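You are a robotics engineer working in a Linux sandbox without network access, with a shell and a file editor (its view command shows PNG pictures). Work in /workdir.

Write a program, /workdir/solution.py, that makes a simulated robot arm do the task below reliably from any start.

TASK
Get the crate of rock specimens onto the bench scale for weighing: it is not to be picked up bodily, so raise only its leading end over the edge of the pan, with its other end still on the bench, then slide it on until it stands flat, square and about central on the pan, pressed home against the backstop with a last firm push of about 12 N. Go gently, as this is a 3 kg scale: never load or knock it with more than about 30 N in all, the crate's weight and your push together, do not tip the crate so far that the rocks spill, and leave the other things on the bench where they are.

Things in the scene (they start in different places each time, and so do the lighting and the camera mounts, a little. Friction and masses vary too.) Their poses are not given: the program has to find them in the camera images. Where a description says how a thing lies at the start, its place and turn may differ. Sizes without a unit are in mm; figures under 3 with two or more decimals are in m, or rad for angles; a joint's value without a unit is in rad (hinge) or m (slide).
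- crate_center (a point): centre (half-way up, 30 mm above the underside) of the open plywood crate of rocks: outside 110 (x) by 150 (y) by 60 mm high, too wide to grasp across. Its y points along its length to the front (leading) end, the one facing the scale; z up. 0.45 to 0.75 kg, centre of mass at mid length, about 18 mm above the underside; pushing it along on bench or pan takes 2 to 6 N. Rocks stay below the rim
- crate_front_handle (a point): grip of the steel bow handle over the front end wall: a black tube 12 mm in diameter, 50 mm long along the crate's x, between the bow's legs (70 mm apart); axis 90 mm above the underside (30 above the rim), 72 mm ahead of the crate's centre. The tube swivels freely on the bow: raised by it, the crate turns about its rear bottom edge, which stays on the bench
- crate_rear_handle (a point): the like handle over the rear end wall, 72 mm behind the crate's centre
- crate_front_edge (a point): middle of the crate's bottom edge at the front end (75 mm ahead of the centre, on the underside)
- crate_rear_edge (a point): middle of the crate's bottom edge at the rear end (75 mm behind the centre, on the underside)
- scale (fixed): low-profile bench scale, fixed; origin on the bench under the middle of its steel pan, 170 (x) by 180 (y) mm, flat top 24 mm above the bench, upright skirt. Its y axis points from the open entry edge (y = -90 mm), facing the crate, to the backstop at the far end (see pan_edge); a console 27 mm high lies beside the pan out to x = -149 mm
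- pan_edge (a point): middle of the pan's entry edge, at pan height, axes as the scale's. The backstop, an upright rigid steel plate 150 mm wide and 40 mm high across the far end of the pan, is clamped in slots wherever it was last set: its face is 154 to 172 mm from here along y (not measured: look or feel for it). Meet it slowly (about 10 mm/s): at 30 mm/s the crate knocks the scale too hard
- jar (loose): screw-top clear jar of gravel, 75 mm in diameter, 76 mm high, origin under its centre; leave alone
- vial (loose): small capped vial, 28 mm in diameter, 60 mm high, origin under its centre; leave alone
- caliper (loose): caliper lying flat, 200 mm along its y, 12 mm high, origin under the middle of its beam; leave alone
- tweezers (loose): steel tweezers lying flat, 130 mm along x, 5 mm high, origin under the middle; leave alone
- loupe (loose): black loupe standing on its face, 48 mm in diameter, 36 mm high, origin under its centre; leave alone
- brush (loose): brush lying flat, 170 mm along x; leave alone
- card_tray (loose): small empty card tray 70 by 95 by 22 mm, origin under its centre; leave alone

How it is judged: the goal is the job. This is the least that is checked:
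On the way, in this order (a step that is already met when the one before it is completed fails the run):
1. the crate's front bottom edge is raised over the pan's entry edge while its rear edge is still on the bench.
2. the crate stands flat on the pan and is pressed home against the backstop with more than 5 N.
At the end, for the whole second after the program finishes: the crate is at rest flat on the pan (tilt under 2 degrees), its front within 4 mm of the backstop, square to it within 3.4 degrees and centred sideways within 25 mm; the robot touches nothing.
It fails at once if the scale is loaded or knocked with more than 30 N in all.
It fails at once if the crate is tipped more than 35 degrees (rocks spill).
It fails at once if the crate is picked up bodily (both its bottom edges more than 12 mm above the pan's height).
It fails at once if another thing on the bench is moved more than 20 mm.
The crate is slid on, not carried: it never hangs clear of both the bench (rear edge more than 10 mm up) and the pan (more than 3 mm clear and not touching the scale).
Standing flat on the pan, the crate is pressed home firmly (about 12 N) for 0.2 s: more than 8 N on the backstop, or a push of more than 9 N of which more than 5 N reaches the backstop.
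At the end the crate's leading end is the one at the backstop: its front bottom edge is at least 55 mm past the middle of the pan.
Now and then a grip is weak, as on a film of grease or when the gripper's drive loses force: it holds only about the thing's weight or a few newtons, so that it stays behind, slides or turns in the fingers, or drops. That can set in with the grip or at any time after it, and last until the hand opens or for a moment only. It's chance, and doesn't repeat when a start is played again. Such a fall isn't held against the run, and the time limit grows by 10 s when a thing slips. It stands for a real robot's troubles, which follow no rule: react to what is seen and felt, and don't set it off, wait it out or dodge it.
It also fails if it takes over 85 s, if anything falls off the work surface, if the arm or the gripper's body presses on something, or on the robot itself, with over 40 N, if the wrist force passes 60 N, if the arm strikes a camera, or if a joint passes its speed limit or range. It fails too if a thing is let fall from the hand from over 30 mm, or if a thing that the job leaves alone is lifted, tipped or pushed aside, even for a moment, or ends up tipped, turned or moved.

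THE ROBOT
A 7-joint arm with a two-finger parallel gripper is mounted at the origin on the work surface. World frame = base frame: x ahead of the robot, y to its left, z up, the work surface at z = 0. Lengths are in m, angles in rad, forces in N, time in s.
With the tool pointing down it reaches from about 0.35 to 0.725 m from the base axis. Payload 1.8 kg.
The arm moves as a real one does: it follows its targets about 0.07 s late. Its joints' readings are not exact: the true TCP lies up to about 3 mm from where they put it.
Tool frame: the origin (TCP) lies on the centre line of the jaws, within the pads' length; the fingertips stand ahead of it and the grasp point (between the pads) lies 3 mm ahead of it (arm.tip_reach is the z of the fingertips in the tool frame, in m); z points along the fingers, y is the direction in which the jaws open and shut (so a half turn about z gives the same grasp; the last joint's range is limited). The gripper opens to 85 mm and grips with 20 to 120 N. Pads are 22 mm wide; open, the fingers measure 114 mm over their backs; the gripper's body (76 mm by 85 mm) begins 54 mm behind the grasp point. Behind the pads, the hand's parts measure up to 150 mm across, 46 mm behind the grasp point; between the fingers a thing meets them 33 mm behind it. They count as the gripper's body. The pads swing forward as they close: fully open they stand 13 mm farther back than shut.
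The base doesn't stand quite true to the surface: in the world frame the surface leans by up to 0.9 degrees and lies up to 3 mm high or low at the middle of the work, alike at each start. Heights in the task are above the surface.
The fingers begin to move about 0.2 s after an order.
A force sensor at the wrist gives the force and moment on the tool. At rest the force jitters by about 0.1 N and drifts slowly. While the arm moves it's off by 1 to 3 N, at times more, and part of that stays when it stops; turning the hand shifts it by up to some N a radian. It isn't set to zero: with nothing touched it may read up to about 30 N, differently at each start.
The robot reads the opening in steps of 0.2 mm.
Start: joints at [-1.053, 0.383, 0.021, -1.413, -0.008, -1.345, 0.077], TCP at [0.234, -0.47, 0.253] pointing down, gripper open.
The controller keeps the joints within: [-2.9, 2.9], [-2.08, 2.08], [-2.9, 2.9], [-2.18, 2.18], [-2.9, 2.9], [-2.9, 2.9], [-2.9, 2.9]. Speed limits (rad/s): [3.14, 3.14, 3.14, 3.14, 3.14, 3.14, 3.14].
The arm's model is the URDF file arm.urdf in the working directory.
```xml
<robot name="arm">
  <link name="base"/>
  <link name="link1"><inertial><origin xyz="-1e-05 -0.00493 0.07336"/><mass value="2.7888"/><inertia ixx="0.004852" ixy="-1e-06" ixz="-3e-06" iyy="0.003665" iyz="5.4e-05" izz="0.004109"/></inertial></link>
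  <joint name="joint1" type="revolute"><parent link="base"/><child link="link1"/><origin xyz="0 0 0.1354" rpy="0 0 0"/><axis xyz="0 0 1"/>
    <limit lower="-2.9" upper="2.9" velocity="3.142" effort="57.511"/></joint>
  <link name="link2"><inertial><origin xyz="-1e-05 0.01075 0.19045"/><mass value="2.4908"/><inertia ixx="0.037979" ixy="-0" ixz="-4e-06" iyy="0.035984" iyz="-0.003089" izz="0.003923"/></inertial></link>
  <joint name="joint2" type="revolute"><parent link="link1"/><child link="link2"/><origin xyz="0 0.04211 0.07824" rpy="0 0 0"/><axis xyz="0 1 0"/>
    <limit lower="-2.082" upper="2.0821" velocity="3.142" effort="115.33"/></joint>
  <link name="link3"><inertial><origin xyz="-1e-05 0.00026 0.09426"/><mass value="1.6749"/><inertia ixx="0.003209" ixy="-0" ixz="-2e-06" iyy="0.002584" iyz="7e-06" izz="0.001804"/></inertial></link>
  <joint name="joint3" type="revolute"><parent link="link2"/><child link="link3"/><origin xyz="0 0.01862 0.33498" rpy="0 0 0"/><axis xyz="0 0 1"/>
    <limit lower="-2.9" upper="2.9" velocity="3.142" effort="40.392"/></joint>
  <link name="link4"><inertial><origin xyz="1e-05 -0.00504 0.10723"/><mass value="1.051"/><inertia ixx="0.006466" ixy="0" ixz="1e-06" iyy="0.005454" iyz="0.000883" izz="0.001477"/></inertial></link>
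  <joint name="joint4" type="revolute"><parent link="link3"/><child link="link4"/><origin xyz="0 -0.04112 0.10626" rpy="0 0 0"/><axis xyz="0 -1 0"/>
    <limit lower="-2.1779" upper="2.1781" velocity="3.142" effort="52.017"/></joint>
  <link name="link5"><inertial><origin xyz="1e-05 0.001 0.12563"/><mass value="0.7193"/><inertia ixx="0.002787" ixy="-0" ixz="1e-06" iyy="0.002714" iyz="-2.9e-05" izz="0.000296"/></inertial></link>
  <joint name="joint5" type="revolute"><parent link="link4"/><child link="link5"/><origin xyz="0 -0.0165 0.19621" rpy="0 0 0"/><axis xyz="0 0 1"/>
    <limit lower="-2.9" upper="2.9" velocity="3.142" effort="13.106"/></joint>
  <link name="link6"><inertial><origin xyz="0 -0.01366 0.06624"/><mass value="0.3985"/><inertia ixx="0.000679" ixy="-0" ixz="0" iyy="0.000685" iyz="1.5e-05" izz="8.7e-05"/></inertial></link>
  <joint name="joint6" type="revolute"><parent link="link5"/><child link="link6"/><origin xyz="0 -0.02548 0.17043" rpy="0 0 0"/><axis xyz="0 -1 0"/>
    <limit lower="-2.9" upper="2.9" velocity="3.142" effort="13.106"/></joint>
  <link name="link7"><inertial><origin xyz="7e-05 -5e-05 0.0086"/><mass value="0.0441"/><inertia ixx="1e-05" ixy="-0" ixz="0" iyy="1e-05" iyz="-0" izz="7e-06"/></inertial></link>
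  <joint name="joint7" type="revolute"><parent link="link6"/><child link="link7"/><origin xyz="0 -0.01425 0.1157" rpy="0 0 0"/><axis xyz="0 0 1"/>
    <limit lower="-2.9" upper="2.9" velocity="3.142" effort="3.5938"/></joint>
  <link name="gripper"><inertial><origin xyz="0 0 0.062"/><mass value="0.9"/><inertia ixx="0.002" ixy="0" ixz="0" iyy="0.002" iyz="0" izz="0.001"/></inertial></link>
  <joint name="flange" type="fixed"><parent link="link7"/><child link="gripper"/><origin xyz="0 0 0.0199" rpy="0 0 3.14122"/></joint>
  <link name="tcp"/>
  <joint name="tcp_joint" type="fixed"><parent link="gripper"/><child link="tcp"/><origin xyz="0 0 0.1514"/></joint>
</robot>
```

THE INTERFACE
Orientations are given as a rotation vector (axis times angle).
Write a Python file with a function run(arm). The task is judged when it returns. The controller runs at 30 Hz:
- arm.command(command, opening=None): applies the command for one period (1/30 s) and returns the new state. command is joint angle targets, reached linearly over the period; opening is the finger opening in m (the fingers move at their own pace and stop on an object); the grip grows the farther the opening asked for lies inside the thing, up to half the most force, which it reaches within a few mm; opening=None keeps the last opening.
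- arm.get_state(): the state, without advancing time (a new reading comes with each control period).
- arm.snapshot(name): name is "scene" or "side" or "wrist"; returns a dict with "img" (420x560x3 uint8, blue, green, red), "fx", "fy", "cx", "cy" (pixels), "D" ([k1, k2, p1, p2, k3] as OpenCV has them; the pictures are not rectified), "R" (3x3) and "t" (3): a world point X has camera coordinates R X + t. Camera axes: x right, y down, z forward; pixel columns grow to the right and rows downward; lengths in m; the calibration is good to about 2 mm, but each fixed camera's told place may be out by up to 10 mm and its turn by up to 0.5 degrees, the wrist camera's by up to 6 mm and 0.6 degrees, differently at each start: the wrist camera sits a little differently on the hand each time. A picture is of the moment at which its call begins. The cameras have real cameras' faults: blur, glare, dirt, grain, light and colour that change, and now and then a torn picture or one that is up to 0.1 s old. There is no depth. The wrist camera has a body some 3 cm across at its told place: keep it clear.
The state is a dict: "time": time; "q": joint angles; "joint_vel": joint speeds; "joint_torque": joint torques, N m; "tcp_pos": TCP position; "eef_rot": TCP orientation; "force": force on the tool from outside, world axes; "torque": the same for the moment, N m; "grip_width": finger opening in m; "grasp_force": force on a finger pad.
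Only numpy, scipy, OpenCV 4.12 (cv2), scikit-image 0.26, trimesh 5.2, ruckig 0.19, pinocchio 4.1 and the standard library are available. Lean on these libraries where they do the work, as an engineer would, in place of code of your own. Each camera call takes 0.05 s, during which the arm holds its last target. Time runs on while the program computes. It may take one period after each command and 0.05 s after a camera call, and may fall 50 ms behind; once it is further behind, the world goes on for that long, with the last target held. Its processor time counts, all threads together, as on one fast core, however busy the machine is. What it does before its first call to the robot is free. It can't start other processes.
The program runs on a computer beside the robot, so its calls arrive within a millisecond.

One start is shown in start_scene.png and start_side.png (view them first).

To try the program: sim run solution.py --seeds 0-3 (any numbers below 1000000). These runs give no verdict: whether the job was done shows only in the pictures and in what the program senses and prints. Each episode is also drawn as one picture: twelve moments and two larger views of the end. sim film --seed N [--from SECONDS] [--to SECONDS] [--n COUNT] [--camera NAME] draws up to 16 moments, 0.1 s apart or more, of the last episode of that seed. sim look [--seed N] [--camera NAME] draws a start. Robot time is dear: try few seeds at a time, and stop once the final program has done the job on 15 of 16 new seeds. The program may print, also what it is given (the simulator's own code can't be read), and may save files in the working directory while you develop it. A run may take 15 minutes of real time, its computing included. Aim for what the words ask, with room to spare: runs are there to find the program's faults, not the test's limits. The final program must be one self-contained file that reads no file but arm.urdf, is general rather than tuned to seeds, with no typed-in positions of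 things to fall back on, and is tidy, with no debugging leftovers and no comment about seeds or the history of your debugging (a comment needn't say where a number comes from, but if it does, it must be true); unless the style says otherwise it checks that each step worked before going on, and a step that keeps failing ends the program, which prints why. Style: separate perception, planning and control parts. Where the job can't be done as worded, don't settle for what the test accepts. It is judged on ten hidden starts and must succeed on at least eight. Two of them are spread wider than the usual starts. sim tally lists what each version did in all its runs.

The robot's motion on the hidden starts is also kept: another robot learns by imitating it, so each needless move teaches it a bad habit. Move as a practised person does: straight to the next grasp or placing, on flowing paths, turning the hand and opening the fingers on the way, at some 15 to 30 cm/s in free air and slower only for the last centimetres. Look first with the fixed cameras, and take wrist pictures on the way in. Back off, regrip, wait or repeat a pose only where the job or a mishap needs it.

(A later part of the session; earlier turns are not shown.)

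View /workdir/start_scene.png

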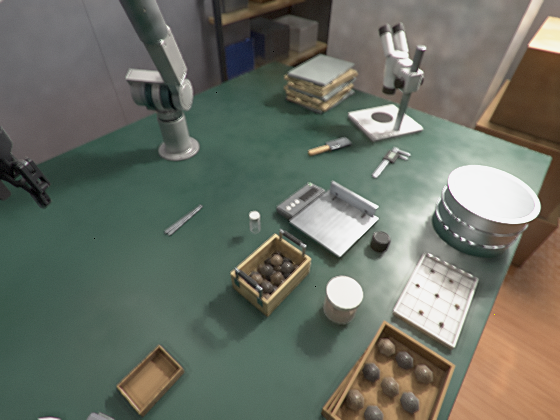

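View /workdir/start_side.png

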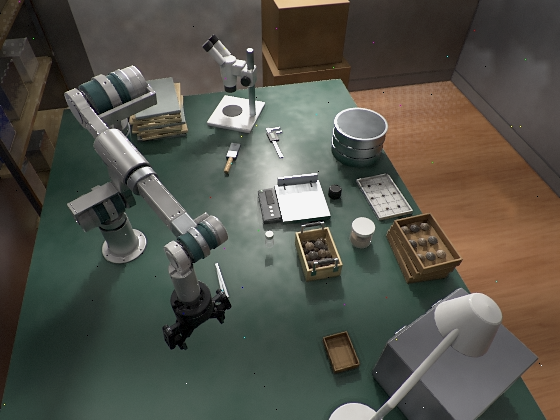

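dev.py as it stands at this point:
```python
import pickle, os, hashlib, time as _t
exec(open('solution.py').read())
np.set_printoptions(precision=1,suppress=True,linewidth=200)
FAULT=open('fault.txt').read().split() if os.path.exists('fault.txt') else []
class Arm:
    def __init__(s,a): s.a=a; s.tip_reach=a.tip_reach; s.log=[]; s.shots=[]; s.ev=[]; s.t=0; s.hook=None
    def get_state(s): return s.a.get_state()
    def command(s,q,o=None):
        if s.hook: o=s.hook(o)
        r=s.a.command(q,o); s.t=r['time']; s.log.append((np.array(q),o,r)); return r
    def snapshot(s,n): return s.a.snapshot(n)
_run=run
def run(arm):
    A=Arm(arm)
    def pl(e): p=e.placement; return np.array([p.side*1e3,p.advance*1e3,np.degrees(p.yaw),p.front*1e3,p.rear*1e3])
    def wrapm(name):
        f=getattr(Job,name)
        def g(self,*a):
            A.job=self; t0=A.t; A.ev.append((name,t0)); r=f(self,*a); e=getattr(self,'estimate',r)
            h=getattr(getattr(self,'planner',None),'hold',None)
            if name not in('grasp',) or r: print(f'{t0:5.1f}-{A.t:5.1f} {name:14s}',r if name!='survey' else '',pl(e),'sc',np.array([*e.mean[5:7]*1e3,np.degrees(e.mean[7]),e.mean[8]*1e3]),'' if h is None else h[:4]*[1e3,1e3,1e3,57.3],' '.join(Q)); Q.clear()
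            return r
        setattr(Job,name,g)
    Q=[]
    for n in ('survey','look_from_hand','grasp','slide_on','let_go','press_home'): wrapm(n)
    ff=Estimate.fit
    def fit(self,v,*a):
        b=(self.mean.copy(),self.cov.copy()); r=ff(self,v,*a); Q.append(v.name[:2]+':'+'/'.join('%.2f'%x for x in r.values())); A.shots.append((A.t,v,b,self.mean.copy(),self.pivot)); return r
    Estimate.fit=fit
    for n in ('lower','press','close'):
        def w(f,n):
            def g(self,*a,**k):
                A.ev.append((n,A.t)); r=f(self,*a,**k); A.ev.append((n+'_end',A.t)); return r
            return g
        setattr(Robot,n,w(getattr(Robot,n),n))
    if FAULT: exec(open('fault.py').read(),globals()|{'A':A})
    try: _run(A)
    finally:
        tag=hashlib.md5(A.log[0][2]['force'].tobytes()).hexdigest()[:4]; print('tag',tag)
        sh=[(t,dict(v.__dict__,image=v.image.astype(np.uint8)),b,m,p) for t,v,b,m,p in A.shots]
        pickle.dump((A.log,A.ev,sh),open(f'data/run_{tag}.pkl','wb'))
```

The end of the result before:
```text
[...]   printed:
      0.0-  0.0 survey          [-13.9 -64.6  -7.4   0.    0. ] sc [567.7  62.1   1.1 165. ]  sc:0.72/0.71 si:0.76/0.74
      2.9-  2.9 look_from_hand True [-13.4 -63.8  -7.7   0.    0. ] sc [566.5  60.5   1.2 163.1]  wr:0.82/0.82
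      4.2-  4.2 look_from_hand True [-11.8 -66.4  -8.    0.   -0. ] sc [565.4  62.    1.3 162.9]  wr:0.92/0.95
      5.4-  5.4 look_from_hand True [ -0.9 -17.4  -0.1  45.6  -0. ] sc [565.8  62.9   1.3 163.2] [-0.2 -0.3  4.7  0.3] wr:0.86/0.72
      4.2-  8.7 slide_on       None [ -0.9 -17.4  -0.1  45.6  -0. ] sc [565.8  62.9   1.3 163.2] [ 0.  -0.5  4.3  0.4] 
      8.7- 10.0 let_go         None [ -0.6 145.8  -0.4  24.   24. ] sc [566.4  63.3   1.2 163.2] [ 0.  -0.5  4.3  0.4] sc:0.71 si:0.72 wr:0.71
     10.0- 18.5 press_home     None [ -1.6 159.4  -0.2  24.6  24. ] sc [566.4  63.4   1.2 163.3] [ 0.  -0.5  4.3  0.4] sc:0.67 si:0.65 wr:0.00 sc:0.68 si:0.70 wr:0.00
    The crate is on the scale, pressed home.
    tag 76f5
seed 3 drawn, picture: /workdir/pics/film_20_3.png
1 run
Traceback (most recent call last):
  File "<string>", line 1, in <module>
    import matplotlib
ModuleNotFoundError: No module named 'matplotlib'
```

View /workdir/pics/film_20_3.png

```bash
cd /workdir; cat > pl.py <<'E'
import sys,pickle
exec(open('solution.py').read())
def plot(tag,W=1800,t0=0,t1=None):
    log,ev,sh=pickle.load(open(f'data/run_{tag}.pkl','rb'))
    t=np.array([l[2]['time'] for l in log]); g=lambda k:np.array([l[2][k] for l in log]); t1=t1 or t[-1]
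    F=g('force'); i=np.searchsorted(t,[e[1] for e in ev if e[0]=='close'][0]+.2); F=F-F[i-2:i+1].mean(0)
    P=g('tcp_pos'); V=np.gradient(P,t,axis=0)*1e3
    rows=[(F,-16,8,2),(V,-120,120,20),(np.c_[g('grip_width')*1e3,g('grasp_force'),P[:,2]*1e3-100],0,80,10)]
    out=[]
    for Y,lo,hi,st in rows:
        H=360 if lo==-16 else 220; im=np.full((H,W,3),255,np.uint8); X=lambda x:(x-t0)/(t1-t0)*(W-1); y=lambda v:(hi-v)/(hi-lo)*(H-1)
        for v in range(lo,hi+1,st): cv2.line(im,(0,int(y(v))),(W,int(y(v))),(220,)*3 if v else (120,)*3); cv2.putText(im,str(v),(0,int(y(v))),0,.4,(0,0,0))
        for s in range(int(t1)+1): cv2.line(im,(int(X(s)),0),(int(X(s)),H),(220,)*3); cv2.putText(im,str(s),(int(X(s)),H-3),0,.4,(0,0,0))
        for k,(n,s) in enumerate(ev): cv2.line(im,(int(X(s)),0),(int(X(s)),H),(200,0,200)); lo==-16 and cv2.putText(im,n,(int(X(s)),12+12*(k%3)),0,.4,(200,0,200))
        for k,c in enumerate([(0,0,255),(0,150,0),(255,0,0)]): cv2.polylines(im,[np.c_[X(t),y(Y[:,k])].astype(np.int32)],False,c,1,cv2.LINE_AA)
        out.append(im)
    return np.vstack(out)
def shots(tag,z=1.0,sel=None):
    log,ev,sh=pickle.load(open(f'data/run_{tag}.pkl','rb')); T=[]
    for t,d,b,m,p in sh:
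        if sel and not sel(t,d): continue
        v=View.__new__(View); v.__dict__=d; e=Estimate.__new__(Estimate); e.mean=m; e.pivot=p
        k=z if v.name=='wrist' else 3*z
        im=cv2.resize(v.image,None,fx=k,fy=k,interpolation=cv2.INTER_CUBIC)
        for bd,c in (('crate',(255,255,0)),('scale',(0,0,255))):
            for q in e._linearise(v,bd,m)[0].reshape(-1,2): cv2.circle(im,tuple((((q+.5)*k-.5)*8).astype(int)),10,c,-1,cv2.LINE_AA,3)
        if v.name!='wrist': im=cv2.getRectSubPix(im,(round(560*z),round(420*z)),tuple(map(float,v.project(v.told,e.crate().translation+[0,-.03,.03])*k)))
        cv2.putText(im,f'{tag} {t:.1f}',(5,20),0,.6,(0,255,255),2); T.append(im)
    return T
def grid(T,n):
    T=T+[T[0]*0]*(-len(T)%n); return np.vstack([np.hstack(T[i:i+n]) for i in range(0,len(T),n)])
if __name__=='__main__':
    cv2.imwrite('p.png',np.vstack([plot(t) for t in sys.argv[1:]])); cv2.imwrite('w.png',grid(shots(sys.argv[1],.85),4))
E
python3 pl.py 76f5
```

View /workdir/p.png

View /workdir/w.png

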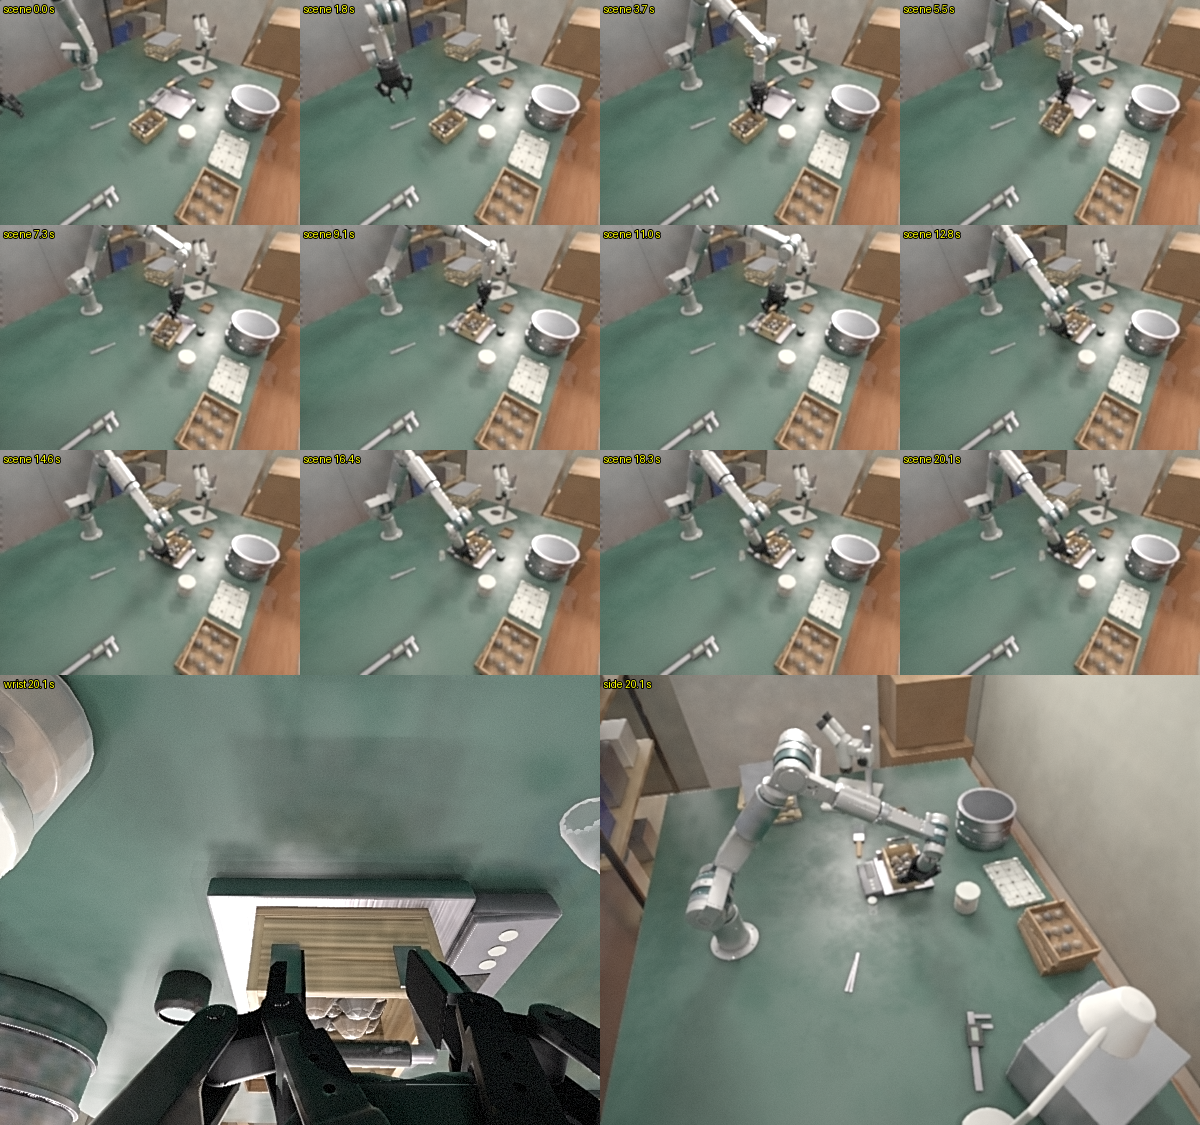

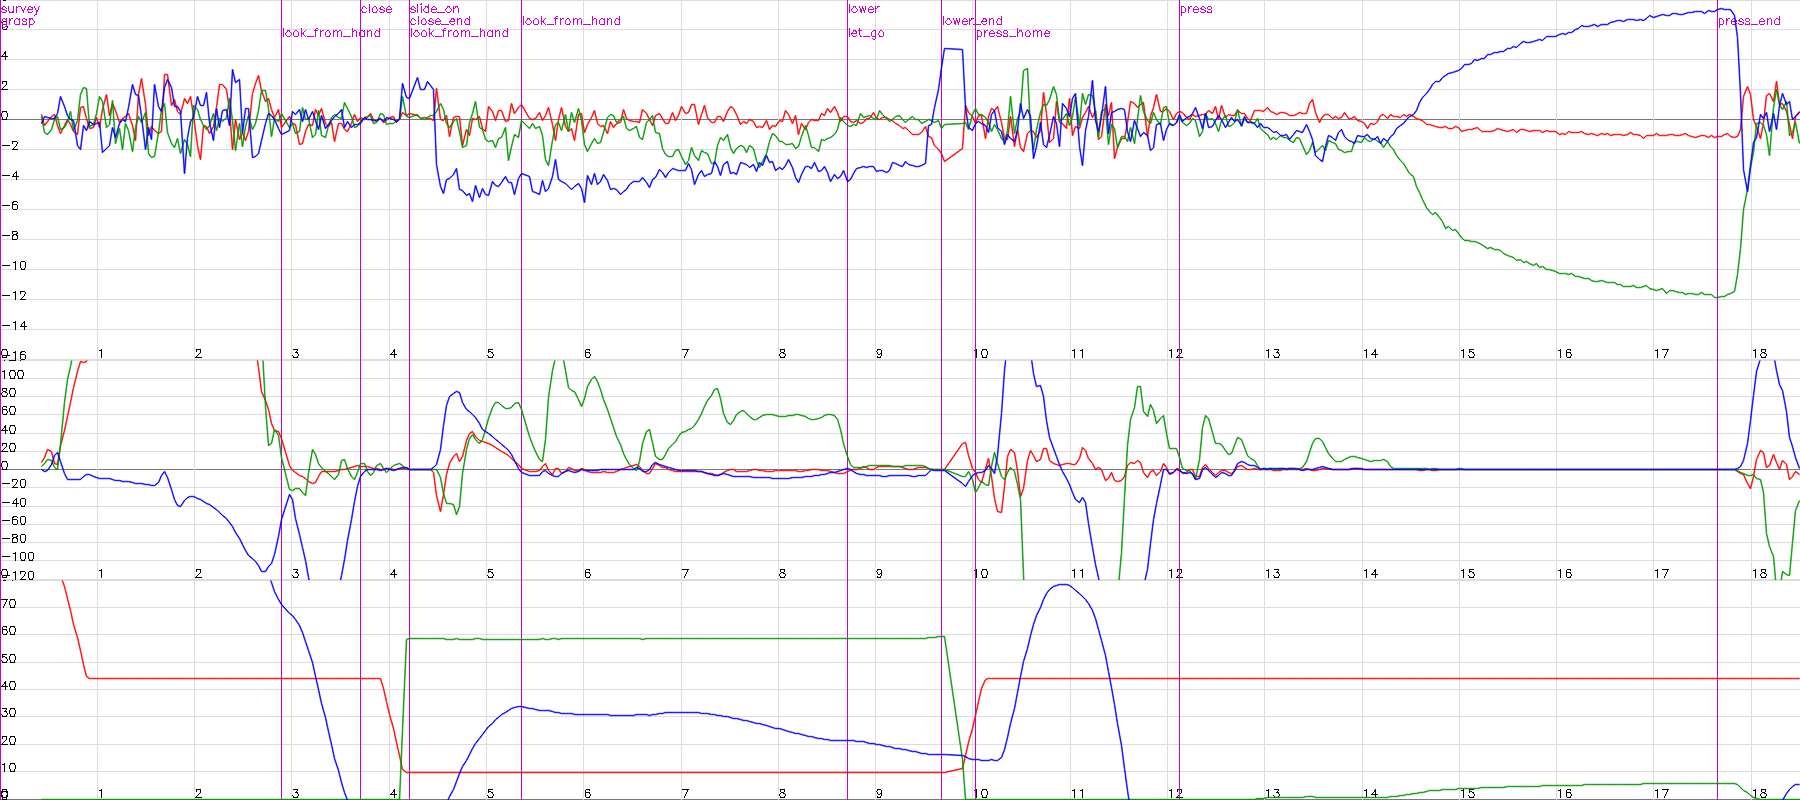

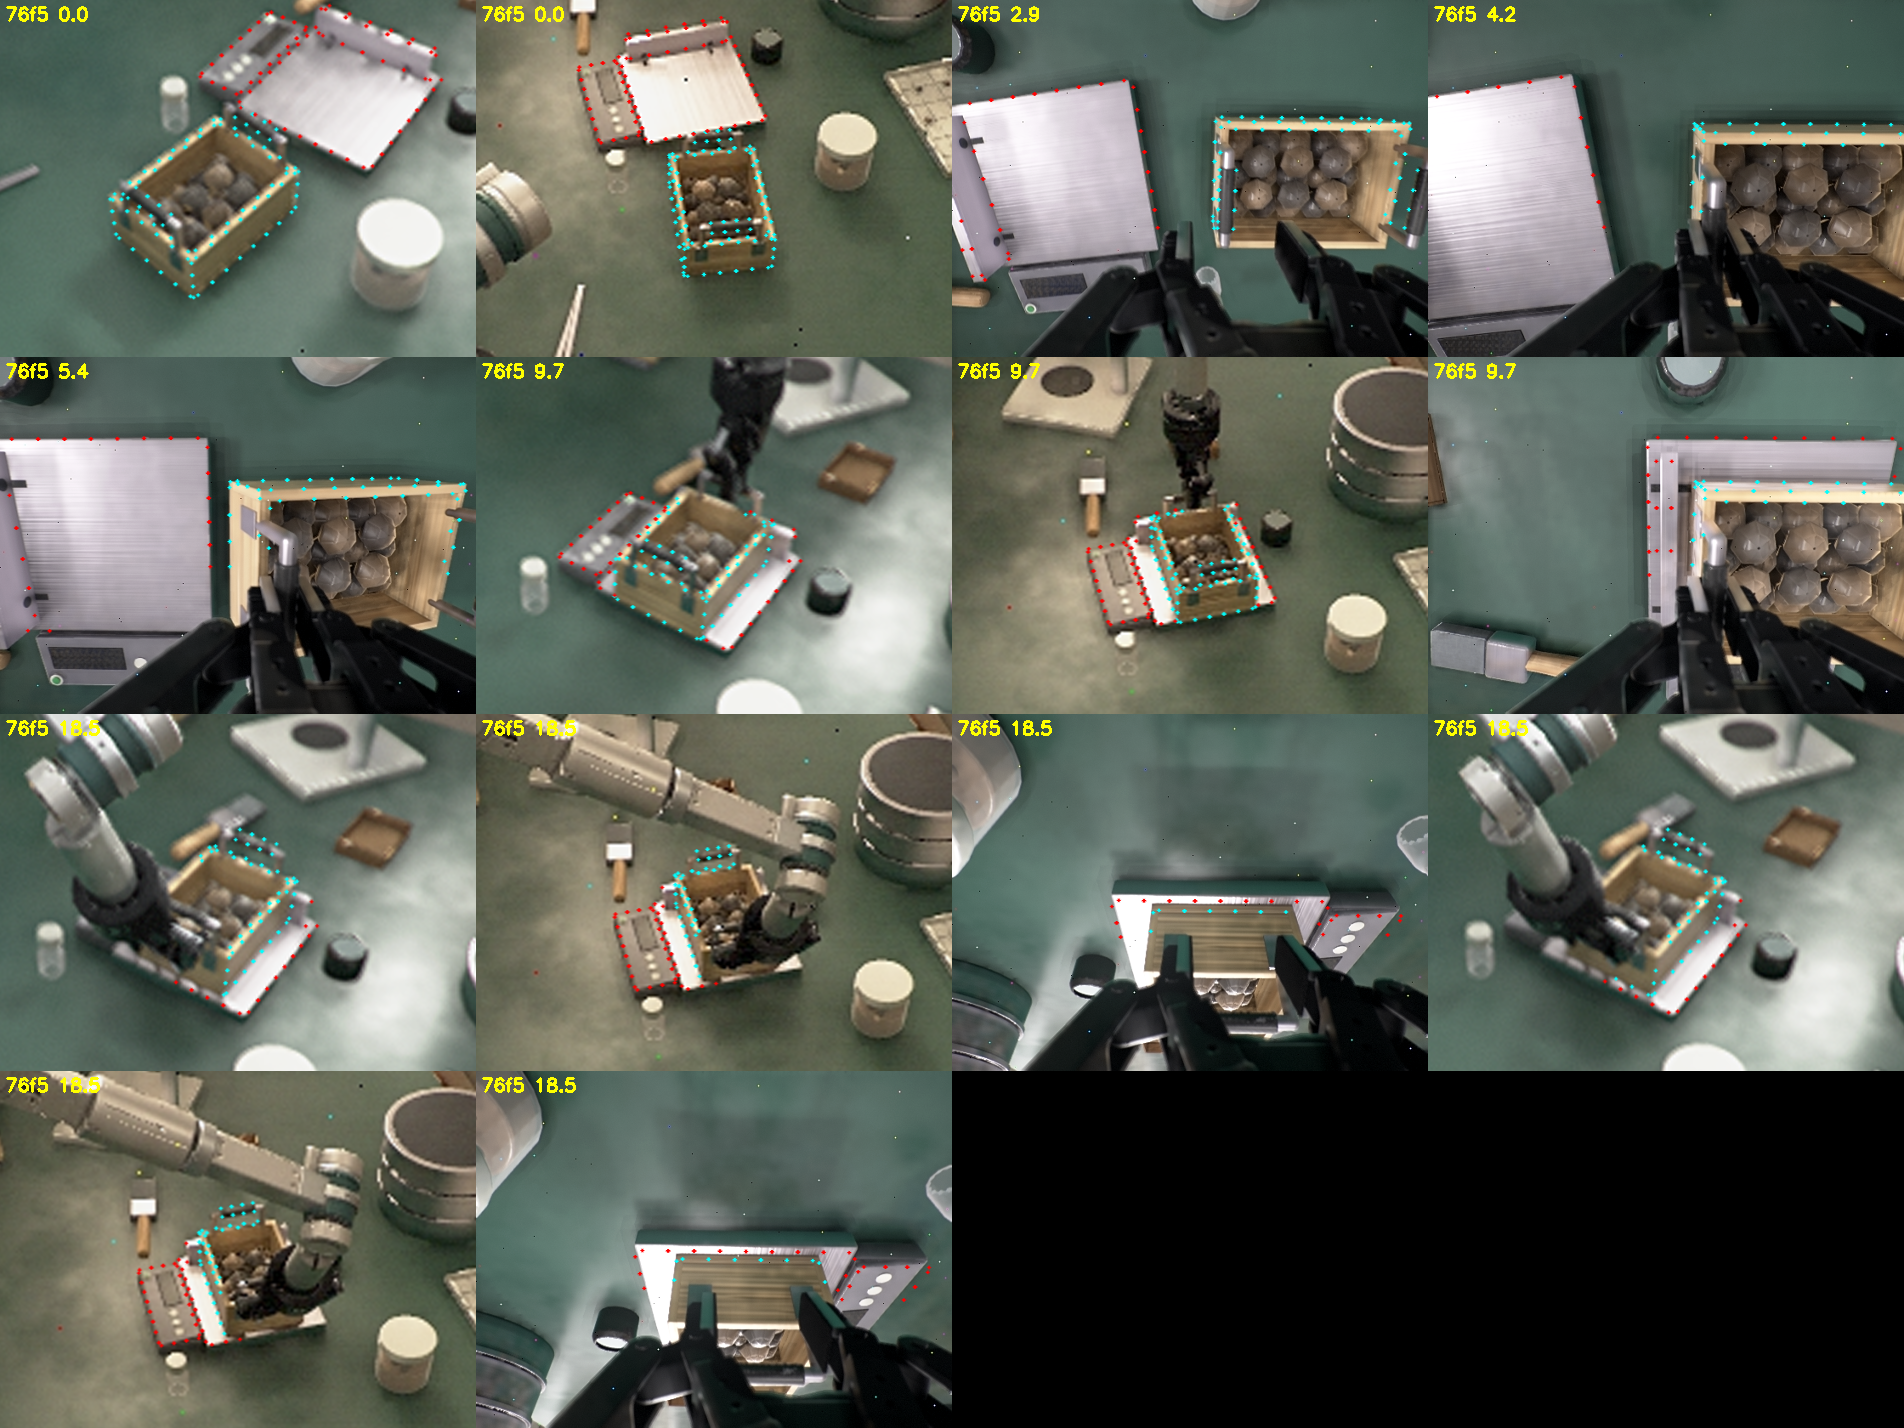

